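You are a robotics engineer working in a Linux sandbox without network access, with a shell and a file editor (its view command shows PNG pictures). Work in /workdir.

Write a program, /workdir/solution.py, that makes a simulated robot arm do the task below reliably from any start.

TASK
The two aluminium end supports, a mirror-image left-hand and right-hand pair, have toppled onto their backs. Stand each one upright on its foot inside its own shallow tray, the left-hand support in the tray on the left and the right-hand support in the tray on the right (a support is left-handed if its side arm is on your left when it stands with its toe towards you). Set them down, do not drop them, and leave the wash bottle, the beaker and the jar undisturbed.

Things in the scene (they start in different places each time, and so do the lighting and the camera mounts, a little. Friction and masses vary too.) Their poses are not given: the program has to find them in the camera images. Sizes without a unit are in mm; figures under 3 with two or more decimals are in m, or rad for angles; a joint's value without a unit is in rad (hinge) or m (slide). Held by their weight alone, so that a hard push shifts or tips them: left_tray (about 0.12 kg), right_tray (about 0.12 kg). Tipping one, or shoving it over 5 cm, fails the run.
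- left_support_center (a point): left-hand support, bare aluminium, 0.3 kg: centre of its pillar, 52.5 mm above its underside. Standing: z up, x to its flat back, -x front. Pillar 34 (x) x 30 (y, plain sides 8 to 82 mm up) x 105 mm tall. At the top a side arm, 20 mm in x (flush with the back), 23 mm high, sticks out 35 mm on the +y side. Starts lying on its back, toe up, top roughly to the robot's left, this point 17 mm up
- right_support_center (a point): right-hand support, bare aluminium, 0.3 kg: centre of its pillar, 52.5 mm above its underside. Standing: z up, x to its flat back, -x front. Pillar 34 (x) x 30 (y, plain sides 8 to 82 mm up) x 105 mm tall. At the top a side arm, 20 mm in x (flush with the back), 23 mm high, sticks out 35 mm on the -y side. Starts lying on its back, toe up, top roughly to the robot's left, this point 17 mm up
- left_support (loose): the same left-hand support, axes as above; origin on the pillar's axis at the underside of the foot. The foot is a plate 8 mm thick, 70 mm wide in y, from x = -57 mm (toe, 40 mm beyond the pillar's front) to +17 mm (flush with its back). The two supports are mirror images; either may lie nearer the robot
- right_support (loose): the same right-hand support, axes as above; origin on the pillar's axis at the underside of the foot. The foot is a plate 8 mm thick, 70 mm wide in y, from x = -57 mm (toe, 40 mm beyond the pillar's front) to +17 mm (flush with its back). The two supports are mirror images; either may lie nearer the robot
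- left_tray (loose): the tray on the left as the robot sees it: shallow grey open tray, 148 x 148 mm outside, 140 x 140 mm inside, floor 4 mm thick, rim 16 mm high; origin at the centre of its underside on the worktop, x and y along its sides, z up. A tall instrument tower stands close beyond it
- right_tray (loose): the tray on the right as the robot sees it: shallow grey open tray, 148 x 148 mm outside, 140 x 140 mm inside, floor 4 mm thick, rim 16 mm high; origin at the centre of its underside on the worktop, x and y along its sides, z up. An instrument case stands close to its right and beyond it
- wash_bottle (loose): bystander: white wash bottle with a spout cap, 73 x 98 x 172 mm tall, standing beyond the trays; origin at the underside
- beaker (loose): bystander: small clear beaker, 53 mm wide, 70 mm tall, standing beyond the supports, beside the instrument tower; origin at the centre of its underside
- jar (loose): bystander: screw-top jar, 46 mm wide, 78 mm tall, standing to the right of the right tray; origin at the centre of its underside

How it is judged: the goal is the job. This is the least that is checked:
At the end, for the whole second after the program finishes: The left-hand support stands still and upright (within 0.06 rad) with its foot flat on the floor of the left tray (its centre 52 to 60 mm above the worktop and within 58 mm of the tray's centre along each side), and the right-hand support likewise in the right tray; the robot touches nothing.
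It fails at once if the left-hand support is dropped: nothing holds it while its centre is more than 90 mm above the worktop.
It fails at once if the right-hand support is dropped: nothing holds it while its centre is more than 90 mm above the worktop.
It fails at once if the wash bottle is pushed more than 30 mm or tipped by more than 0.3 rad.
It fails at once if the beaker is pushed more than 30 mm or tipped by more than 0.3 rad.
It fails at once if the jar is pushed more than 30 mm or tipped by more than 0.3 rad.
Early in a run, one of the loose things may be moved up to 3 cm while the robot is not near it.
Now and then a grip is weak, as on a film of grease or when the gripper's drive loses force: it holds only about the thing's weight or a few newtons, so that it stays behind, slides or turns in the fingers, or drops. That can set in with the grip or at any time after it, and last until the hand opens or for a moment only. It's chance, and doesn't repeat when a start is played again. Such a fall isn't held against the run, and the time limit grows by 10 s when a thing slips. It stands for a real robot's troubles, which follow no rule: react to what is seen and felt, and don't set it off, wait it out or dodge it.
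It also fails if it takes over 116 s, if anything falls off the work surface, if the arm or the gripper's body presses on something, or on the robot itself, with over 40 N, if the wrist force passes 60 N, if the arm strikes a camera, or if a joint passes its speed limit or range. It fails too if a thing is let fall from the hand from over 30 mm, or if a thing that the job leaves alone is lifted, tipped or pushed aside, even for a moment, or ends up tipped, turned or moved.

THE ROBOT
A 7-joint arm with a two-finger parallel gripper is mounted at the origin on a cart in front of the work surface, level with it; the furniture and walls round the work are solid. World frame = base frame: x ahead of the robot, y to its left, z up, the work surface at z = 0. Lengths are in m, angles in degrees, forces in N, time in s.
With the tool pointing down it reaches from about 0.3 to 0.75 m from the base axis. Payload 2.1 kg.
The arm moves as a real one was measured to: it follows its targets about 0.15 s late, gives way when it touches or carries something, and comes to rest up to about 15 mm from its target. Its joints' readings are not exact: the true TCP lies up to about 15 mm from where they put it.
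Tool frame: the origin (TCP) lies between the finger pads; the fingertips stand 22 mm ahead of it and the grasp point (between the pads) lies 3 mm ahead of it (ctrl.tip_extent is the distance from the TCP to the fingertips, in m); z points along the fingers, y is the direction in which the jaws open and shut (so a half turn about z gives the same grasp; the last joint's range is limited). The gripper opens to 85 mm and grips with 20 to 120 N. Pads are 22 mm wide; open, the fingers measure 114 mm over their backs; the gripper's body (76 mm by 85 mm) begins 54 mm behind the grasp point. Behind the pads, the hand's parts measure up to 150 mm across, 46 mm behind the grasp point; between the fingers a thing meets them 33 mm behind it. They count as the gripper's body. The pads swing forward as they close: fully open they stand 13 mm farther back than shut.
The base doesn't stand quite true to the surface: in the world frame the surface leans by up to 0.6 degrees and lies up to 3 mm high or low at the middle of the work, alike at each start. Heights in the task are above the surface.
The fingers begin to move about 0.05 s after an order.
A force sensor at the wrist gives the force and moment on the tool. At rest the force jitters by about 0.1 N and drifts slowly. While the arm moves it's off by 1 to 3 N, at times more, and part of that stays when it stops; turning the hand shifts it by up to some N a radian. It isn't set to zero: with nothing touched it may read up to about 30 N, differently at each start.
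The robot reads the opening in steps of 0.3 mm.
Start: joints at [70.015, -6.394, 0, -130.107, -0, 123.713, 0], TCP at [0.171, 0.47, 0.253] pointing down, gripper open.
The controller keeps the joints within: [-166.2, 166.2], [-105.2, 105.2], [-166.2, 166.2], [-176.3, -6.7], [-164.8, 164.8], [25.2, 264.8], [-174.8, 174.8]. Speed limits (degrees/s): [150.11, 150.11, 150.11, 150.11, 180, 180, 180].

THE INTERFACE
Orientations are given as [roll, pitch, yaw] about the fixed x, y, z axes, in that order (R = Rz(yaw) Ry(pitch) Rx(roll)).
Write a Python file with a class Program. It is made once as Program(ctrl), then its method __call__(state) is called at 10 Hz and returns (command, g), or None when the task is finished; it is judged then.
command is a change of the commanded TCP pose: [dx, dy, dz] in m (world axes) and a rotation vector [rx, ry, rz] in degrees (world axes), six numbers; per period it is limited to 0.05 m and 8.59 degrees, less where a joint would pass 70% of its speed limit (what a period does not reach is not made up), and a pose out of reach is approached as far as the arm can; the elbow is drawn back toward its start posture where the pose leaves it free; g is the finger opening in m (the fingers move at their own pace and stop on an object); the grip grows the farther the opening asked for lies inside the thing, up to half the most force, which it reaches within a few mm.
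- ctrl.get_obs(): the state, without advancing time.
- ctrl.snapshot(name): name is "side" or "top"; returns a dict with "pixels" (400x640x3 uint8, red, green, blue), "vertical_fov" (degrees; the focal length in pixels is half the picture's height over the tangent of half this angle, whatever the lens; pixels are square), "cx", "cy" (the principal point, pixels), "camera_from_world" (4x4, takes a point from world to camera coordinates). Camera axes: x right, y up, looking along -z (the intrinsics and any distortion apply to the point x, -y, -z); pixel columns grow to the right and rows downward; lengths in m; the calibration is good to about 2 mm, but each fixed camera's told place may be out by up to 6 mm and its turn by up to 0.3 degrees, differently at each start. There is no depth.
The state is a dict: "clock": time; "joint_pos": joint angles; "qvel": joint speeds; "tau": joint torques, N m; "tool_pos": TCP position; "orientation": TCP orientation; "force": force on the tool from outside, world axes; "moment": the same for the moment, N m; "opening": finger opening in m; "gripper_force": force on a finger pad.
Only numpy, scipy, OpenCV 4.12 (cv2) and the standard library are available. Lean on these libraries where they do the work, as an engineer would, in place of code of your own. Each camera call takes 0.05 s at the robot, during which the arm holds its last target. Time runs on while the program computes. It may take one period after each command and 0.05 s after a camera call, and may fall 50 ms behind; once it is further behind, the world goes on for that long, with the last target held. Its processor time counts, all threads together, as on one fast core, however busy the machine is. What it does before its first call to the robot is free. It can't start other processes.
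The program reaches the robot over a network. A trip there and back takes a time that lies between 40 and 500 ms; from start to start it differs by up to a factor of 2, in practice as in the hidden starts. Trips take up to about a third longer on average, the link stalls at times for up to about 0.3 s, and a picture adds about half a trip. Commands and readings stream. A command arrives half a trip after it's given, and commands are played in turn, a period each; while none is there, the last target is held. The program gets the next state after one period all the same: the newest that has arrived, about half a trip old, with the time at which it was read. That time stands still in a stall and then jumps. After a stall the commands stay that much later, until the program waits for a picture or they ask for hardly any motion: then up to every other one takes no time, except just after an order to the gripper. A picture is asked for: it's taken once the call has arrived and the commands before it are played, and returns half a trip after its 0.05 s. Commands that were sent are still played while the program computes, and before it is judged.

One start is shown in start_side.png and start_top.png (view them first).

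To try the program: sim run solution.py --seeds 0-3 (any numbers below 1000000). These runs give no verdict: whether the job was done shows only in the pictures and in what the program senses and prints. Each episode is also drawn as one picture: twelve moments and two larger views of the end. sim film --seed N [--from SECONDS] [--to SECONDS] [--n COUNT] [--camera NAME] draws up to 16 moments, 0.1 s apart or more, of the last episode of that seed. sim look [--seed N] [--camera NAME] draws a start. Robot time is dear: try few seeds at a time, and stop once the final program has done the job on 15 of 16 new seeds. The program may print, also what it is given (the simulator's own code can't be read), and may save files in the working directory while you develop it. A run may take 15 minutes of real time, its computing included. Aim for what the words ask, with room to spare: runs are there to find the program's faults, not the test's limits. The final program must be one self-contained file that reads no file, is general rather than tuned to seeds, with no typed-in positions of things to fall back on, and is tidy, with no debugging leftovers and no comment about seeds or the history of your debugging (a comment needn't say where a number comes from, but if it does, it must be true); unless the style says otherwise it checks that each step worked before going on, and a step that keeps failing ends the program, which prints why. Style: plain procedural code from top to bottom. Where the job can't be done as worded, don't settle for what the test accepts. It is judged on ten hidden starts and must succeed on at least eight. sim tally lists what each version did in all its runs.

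```bash
cd /workdir; ls -la; sim --help; sim run --help; sim film --help; sim look --help; nproc; python3 -V
```

View /workdir/start_side.png

View /workdir/start_top.png

```text
total 696
drwxr-xr-x  3 agent agent   4096 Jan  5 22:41 .
drwxr-xr-x 23 root  root    4096 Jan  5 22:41 ..
drwxr-xr-x  2 agent agent   4096 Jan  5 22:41 pics
-rw-r--r--  1 agent agent 404341 Jan  1  1970 start_side.png
-rw-r--r--  1 agent agent 291505 Jan  1  1970 start_top.png
usage: sim [-h] {run,look,film,tally} ...

positional arguments:
  {run,look,film,tally}

options:
  -h, --help            show this help message and exit
usage: sim run [-h] [--seeds SEEDS] [--film] program

positional arguments:
  program

options:
  -h, --help     show this help message and exit
  --seeds SEEDS
  --film
usage: sim film [-h] [--seed SEED] [--from START] [--to STOP] [--n N]
                [--camera CAMERA]

options:
  -h, --help       show this help message and exit
  --seed SEED
  --from START
  --to STOP
  --n N
  --camera CAMERA
usage: sim look [-h] [--seed SEED] [--camera CAMERA]

options:
  -h, --help       show this help message and exit
  --seed SEED
  --camera CAMERA
4
Python 3.13.15
```

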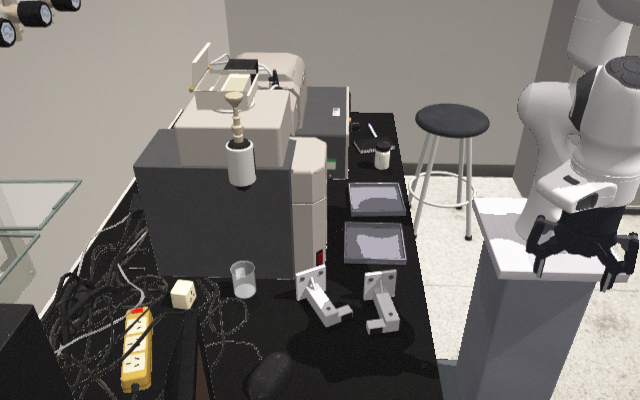

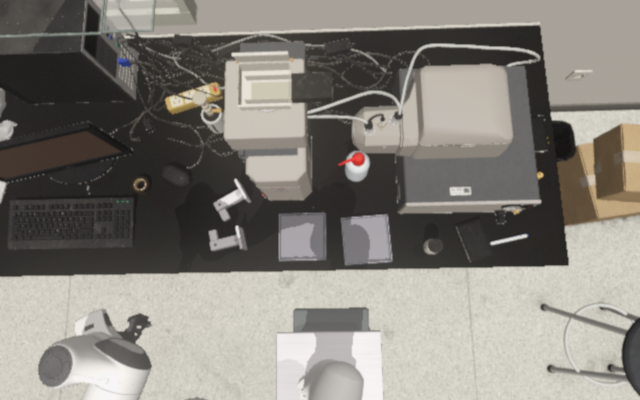

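```bash
cd /workdir; mkdir -p dev; cat > dev/grab.py <<'E'
import numpy as np, pickle, time, os
class Program:
    def __init__(s, ctrl): s.c=ctrl
    def __call__(s, st):
        d={n:s.c.snapshot(n) for n in ('side','top')}
        d['st']=st
        k=len([f for f in os.listdir('.') if f.startswith('snap_')])
        name='snap_%d.pkl'%int(abs(d['top']['camera_from_world'][0][3])*1e7)
        pickle.dump(d,open(name,'wb'))
        print(name, st, s.c.tip_extent, [a for a in dir(s.c) if a[0]!='_'])
        for n in ('side','top'):
            print({k:v for k,v in d[n].items() if k!='pixels'}, np.linalg.inv(d[n]['camera_from_world'])[:3,3])
        return None
E
time sim run dev/grab.py --seeds 0-1; ls . pics; sim look --seed 2; sim tally
```

```text
seed 0: ran (1.94 s)
  peaks (forces smoothed over 0.04 s; joint_speed as a share of its limit): {'wrist_N': 0.04, 'joint_speed': 0.0}
  printed:
    snap_184013.pkl {'clock': 0.0, 'joint_pos': array([ 7.00153077e+01, -6.08821777e+00,  2.06437738e-03, -1.30068472e+02,
           -4.39791552e-06,  1.23721656e+02,  2.62746095e-04]), 'qvel': array([-0.0602344 , -0.01055451, -0.04860298, -0.02098151,  0.01420654,
            0.0617731 , -0.00065864]), 'tau': array([ -0.25955956, -27.89312258,  -0.32529991,  23.59626756,
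             0.66032192,   2.57406571,  -0.0433809 ]), 'tool_pos': array([0.17082937, 0.46979175, 0.2509642 ]), 'orientation': array([179.99977622,   0.25859848,  70.01709916]), 'force': array([ 2.56910254,  4.83607064, -8.0939277 ]), 'moment': array([ 0.1166077 , -0.1583718 , -0.05951232]), 'gripper_force': 0.0, 'opening': 0.085428} 0.022 ['PlanningError', 'get_obs', 'snapshot', 'tip_extent']
    {'vertical_fov': 42.888516351964235, 'cx': 318.552481751959, 'cy': 203.23697375367883, 'camera_from_world': array([[-0.99964403, -0.02662872, -0.00165193,  0.56148066],
           [ 0.01315487, -0.5458085 ,  0.83780668, -0.04867441],
           [-0.02321136,  0.83748671,  0.54596451, -1.33270163],
           [ 0.        ,  0.        ,  0.        ,  1.        ]])} [0.53098728 1.10450451 0.76931506]
    {'vertical_fov': 50.09558241350526, 'cx': 322.5157649716263, 'cy': 198.60869151071682, 'camera_from_world': array([[ 2.41187142e-03, -9.99895892e-01, -1.42263268e-02,
             1.84013987e-02],
           [ 9.83706882e-01, -1.85049319e-04,  1.79779687e-01,
            -5.79736798e-01],
           [-1.79763603e-01, -1.44281410e-02,  9.83604024e-01,
            -1.25215957e+00],
           [ 0.00000000e+00,  0.00000000e+00,  0.00000000e+00,
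             1.00000000e+00]])} [3.45153980e-01 2.25868112e-04 1.33611588e+00]
seed 1: ran (1.8 s)
  peaks (forces smoothed over 0.04 s; joint_speed as a share of its limit): {'wrist_N': 0.04, 'joint_speed': 0.0}
  printed:
    snap_132051.pkl {'clock': 0.0, 'joint_pos': array([ 7.00154827e+01, -6.08805741e+00,  1.82034930e-03, -1.30068646e+02,
            4.50323761e-05,  1.23722119e+02, -8.31187961e-05]), 'qvel': array([-0.05236055,  0.00944225,  0.05412668,  0.0255998 ,  0.0209655 ,
            0.02090167,  0.01476767]), 'tau': array([ -0.25244627, -27.84019293,  -0.2998547 ,  23.6592744 ,
             0.70747099,   2.5943944 ,  -0.04420963]), 'tool_pos': array([0.17082997, 0.4697922 , 0.25096213]), 'orientation': array([179.99984465,   0.25847019,  70.01735003]), 'force': array([ 0.69206155, -4.68290967, -2.08908598]), 'moment': array([-0.04961665,  0.0089447 , -0.05333203]), 'gripper_force': 0.0, 'opening': 0.085428} 0.022 ['PlanningError', 'get_obs', 'snapshot', 'tip_extent']
    {'vertical_fov': 42.888516351964235, 'cx': 318.552481751959, 'cy': 203.23697375367883, 'camera_from_world': array([[-0.99994095, -0.01055462,  0.00258855,  0.55841172],
           [ 0.00804527, -0.55883246,  0.82924155, -0.04137741],
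           [-0.00730576,  0.82921341,  0.55888438, -1.35889869],
           [ 0.        ,  0.        ,  0.        ,  1.        ]])} [0.54878385 1.1095878  0.79233364]
    {'vertical_fov': 50.09558241350526, 'cx': 322.5157649716263, 'cy': 198.60869151071682, 'camera_from_world': array([[-0.01922592, -0.99973314, -0.01280642,  0.0132052 ],
           [ 0.98764286, -0.02098291,  0.15531035, -0.54767015],
           [-0.15553762, -0.00966219,  0.98778271, -1.26186546],
           [ 0.        ,  0.        ,  0.        ,  1.        ]])} [ 0.34488885 -0.01048243  1.33167684]
2 run
.:
dev
pics
snap_132051.pkl
snap_184013.pkl
start_side.png
start_top.png

pics:
picture: /workdir/pics/look_1.png
version 1, dev/grab.py: 2 runs, on seeds 0-1; peak wrist force 0 N, highest fall 0 mm, largest shift of a thing to be left alone 0 mm
The program as it stands hasn't run.

real	0m8.026s
user	0m0.035s
sys	0m0.020s
```

```bash
cd /workdir; sim run dev/grab.py --seeds 2-11 | grep -o "seed.*\|snap_[0-9]*.pkl" > dev/map.txt; mkdir -p dev/snaps; mv snap_184013.pkl dev/snaps/0.pkl; mv snap_132051.pkl dev/snaps/1.pkl; i=2; for f in $(grep snap dev/map.txt); do mv $f dev/snaps/$i.pkl; i=$((i+1)); done
cat > dev/mont.py <<'E'
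import pickle,cv2,numpy as np
S=[pickle.load(open(f'dev/snaps/{i}.pkl','rb')) for i in range(12)]
for n,(x0,x1,y0,y1),f in (('top',(170,460,130,290),2),('side',(210,450,130,370),2)):
    t=[cv2.resize(s[n]['pixels'][y0:y1,x0:x1,::-1],None,fx=f,fy=f,interpolation=cv2.INTER_CUBIC) for s in S]
    c=3 if n=='top' else 4
    cv2.imwrite(f'dev/m_{n}.png',np.vstack([np.hstack(t[i:i+c]) for i in range(0,12,c)]))
s=S[0]
cv2.imwrite('dev/z_side.png',cv2.resize(s['side']['pixels'][160:350,270:430,::-1],None,fx=6,fy=6,interpolation=cv2.INTER_CUBIC))
cv2.imwrite('dev/z_top.png',cv2.resize(s['top']['pixels'][130:280,190:450,::-1],None,fx=6,fy=6,interpolation=cv2.INTER_CUBIC))
E
python3 dev/mont.py
```

View /workdir/dev/m_top.png

View /workdir/dev/m_side.png

View /workdir/dev/z_side.png

View /workdir/dev/z_top.png

View /workdir/pics/look_1.png

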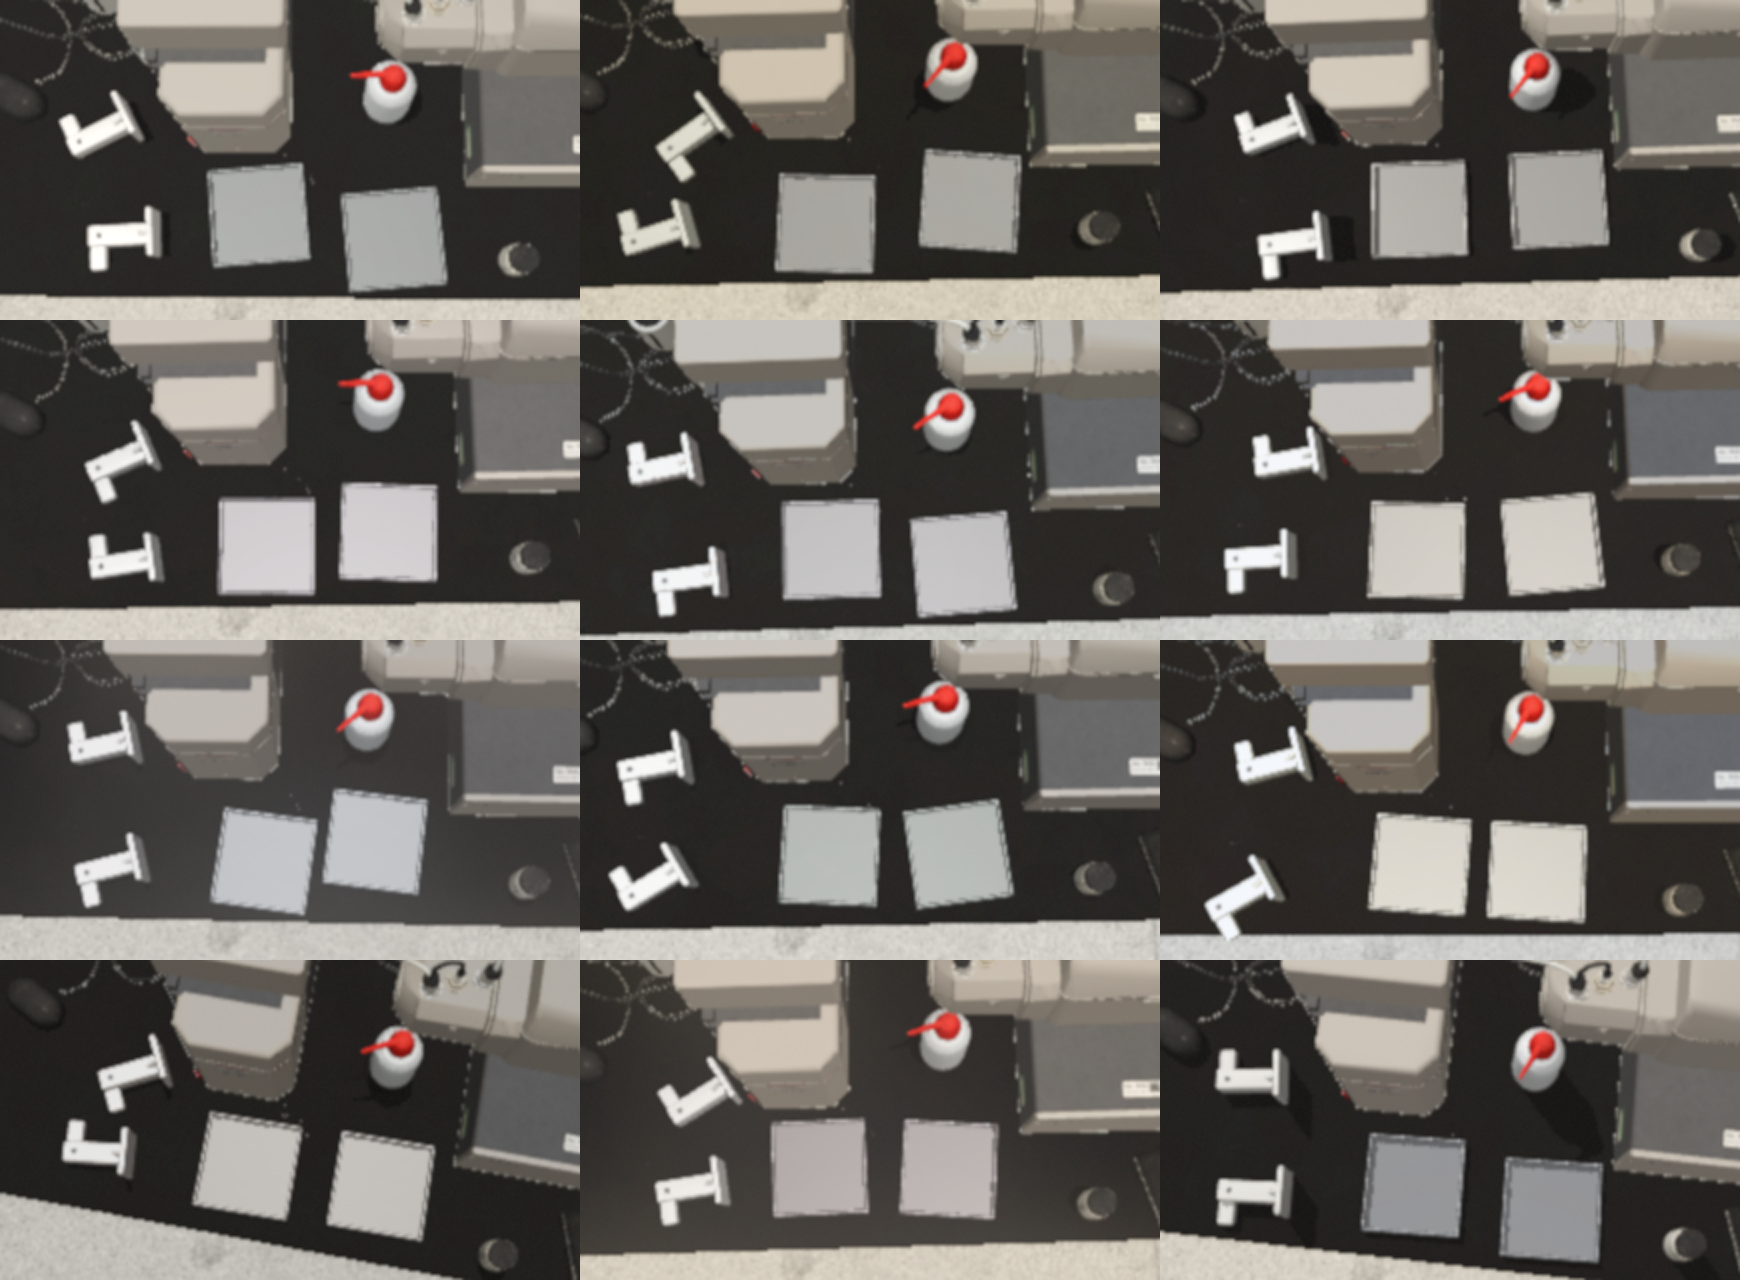

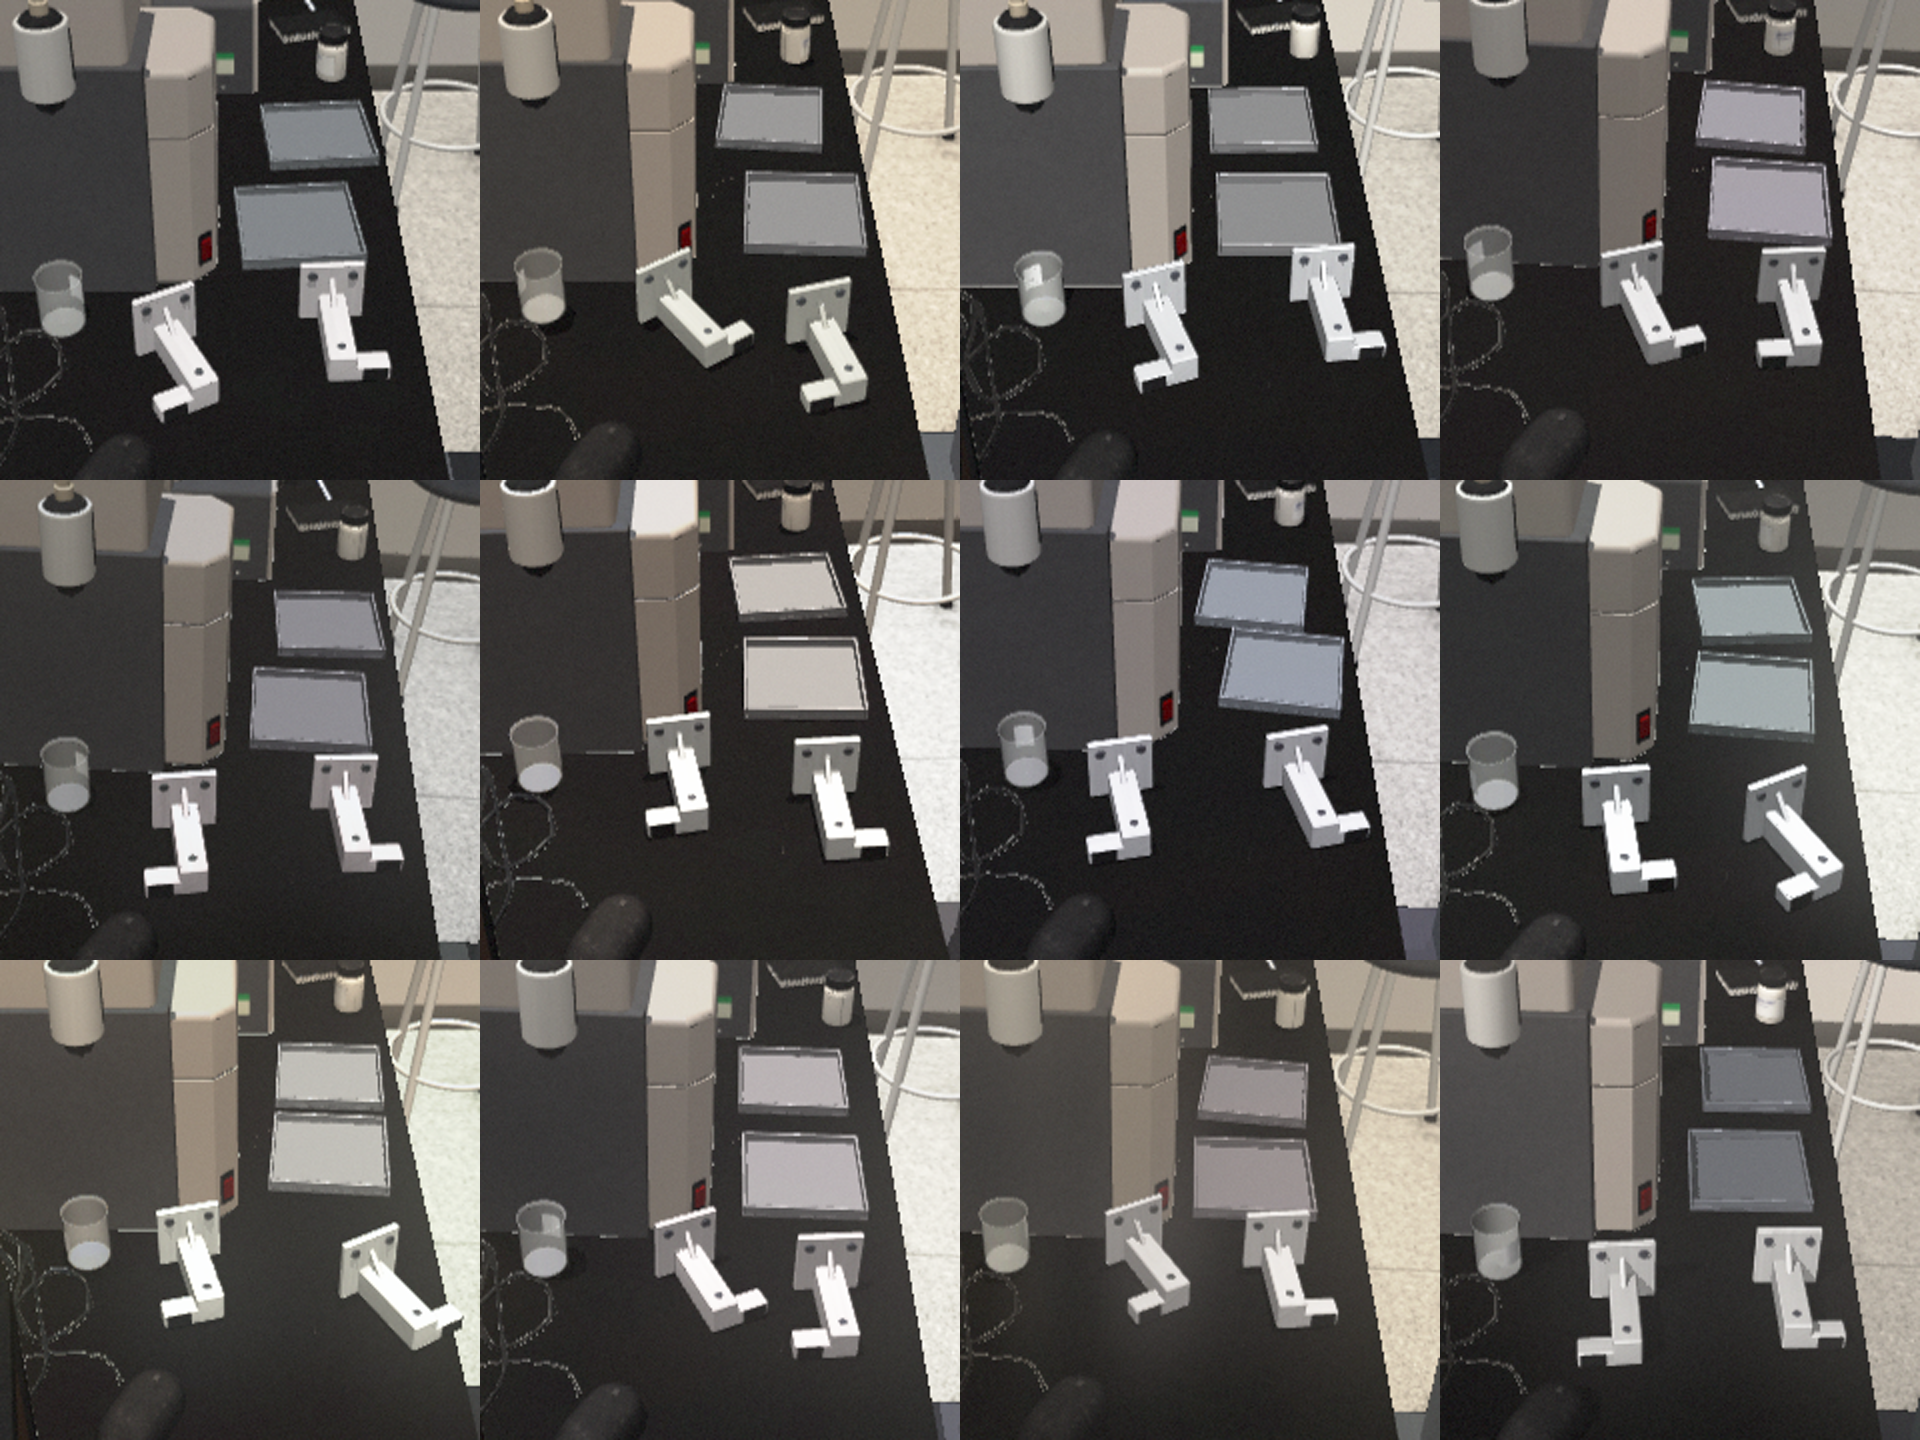

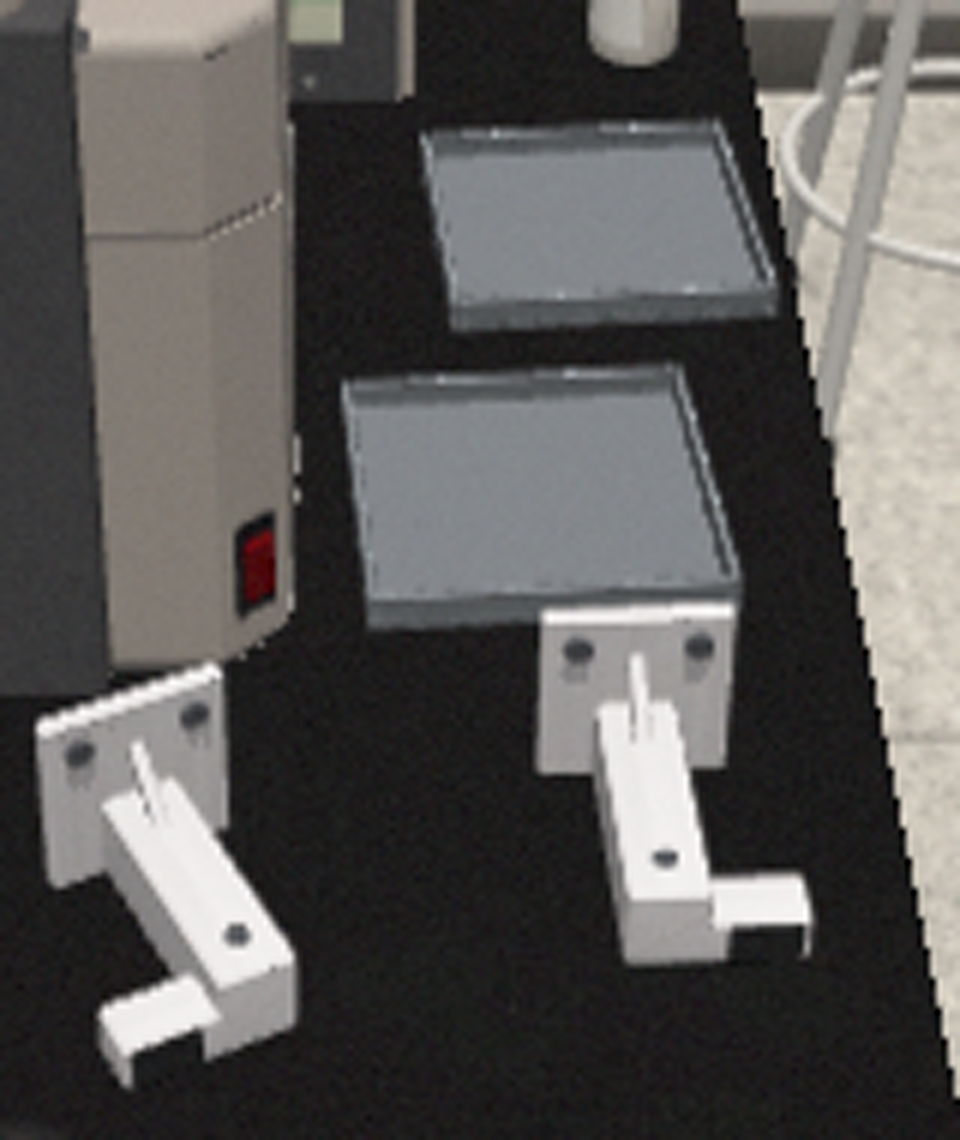

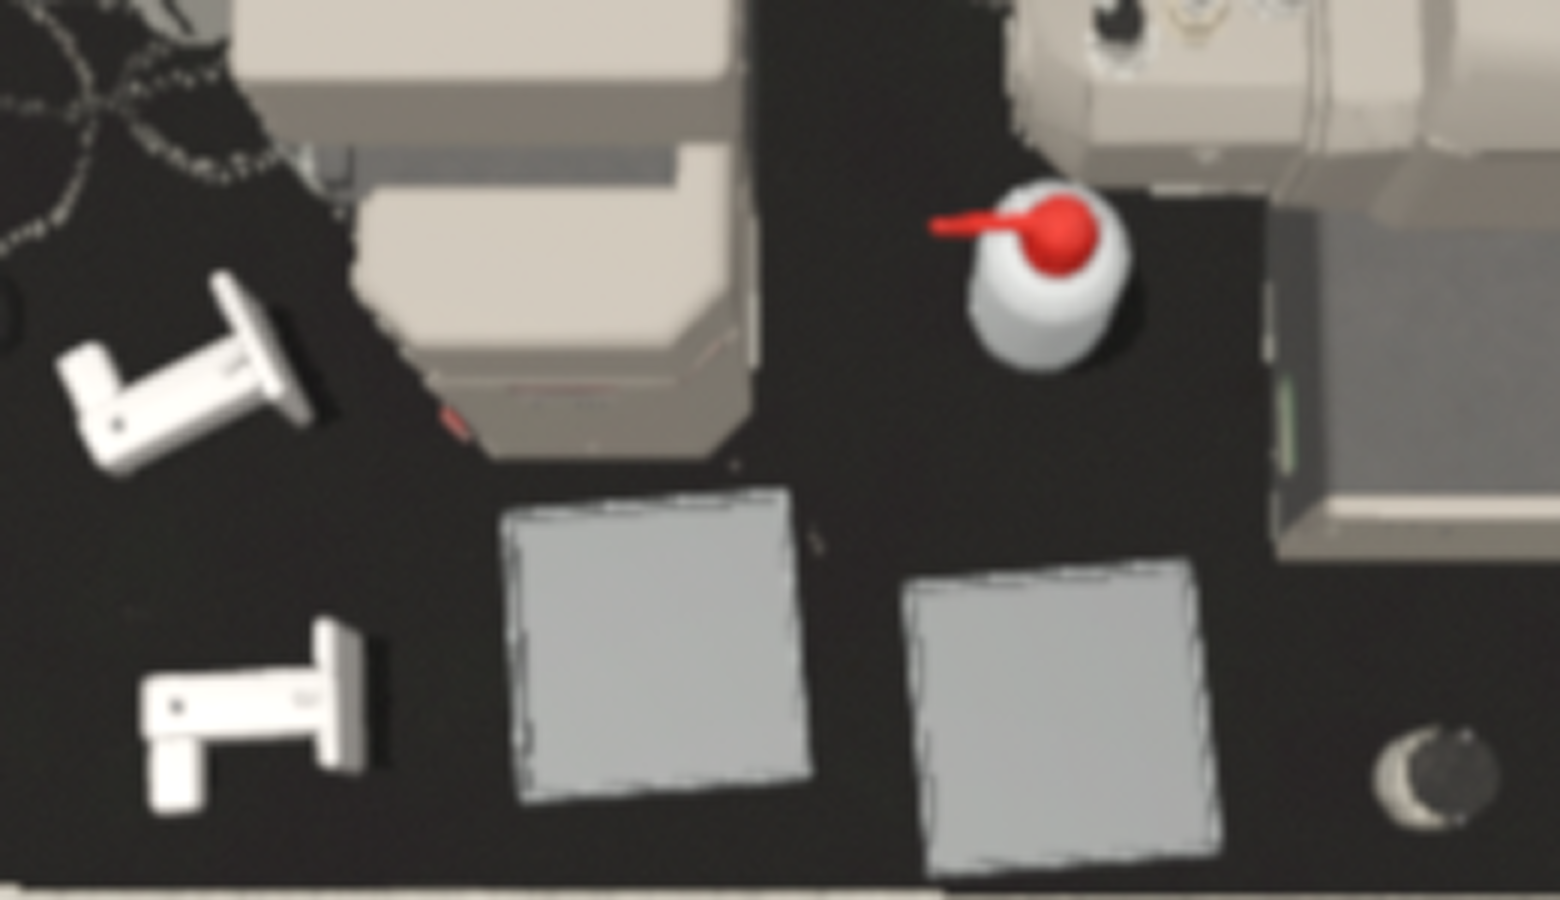

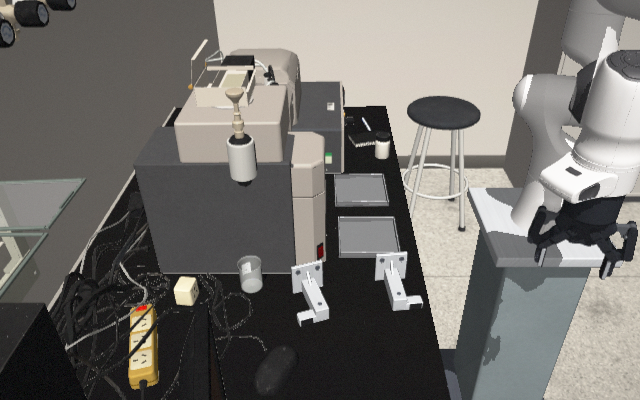

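```bash
cd /workdir; cat > dev/geo.py <<'E'
import pickle,cv2,numpy as np
S=[pickle.load(open(f'dev/snaps/{i}.pkl','rb')) for i in range(12)]
def proj(c,P):
    T=c['camera_from_world']; p=P@T[:3,:3].T+T[:3,3]; f=200/np.tan(np.radians(c['vertical_fov'])/2)
    return np.stack([c['cx']+f*p[...,0]/-p[...,2],c['cy']+f*p[...,1]/p[...,2]],-1)
def ray(c,u,v):
    T=np.linalg.inv(c['camera_from_world']); f=200/np.tan(np.radians(c['vertical_fov'])/2)
    return T[:3,3],T[:3,:3]@np.array([(u-c['cx'])/f,-(v-c['cy'])/f,-1])
def onp(c,u,v,z=0,ax=2):
    o,d=ray(c,u,v); return o+d*(z-o[ax])/d[ax]
if __name__=='__main__':
    np.set_printoptions(precision=3,suppress=True)
    t=S[0]['top']; s=S[0]['side']
    T=lambda x,y:(190+(x+.5)/6-.5,130+(y+.5)/6-.5)
    for n,p in dict(tw1=(492,458),tw2=(708,458),tw3=(752,412),case=(1278,558),edge=(700,888),ltray=(657,645),rtray=(1063,718),jar=(1420,780),bottle=(1035,310),sup1=(245,705),sup2=(190,395)).items(): print(n,onp(t,*T(*p)))
    x=onp(t,*T(492,458))[0]
    print('towertop',onp(t,*T(420,345),x,0),onp(t,*T(670,345),x,0))
    h=onp(t,*T(420,345),x,0)[2]
    for p in [(355,285),(362,190),(725,285),(680,145)]: print(onp(t,*T(*p),h))
    print('casetop',onp(t,*T(1325,515),onp(t,*T(1278,558))[0],0))
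    Z=lambda x,y:(270+(x+.5)/6-.5,160+(y+.5)/6-.5)
    for p in [(108,690),(0,692),(110,665),(290,610)]: print('side',onp(s,*Z(*p)))
    X,Y=np.meshgrid(np.arange(.95,.25,-.001),np.arange(.8,-.5,-.001),indexing='ij')
    uv=proj(t,np.stack([X,Y,0*X],-1)).astype('f4'); o=cv2.remap(t['pixels'][...,::-1],uv[...,0],uv[...,1],cv2.INTER_CUBIC)
    o=(255*(o/255)**.6).astype('u1')
    for i in range(50,700,100): cv2.line(o,(0,i),(1300,i),(0,255,0)); cv2.putText(o,'%.1f'%(.95-i/1000),(0,i),0,.5,(0,255,255))
    for i in range(0,1300,100): cv2.line(o,(i,0),(i,700),(0,255,0)); cv2.putText(o,'%.1f'%(.8-i/1000),(i,15),0,.5,(0,255,255))
    cv2.imwrite('dev/o.png',o)
    cv2.imwrite('dev/o2.png',np.vstack([cv2.resize((255*(c['pixels'][...,::-1]/255)**.6).astype('u1'),None,fx=2,fy=2) for c in (t,s)]))
E
python3 dev/geo.py
```

View /workdir/dev/o.png

View /workdir/dev/o2.png

```text
tw1 [0.566 0.181 0.   ]
tw2 [0.566 0.067 0.   ]
tw3 [0.591 0.044 0.   ]
case [ 0.513 -0.231  0.   ]
edge [0.343 0.069 0.   ]
ltray [0.467 0.093 0.   ]
rtray [ 0.43  -0.118  0.   ]
jar [ 0.398 -0.3    0.   ]
bottle [ 0.646 -0.106  0.   ]
sup1 [0.436 0.307 0.   ]
sup2 [0.6   0.343 0.   ]
towertop [0.566 0.173 0.289] [0.566 0.069 0.289]
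[0.592 0.201 0.289]
[0.633 0.2   0.289]
[0.591 0.046 0.289]
[0.652 0.066 0.289]
casetop [ 0.513 -0.226  0.159]
side [0.626 0.224 0.   ]
side [ 0.667  0.226 -0.   ]
side [0.627 0.209 0.   ]
side [0.559 0.175 0.   ]
```

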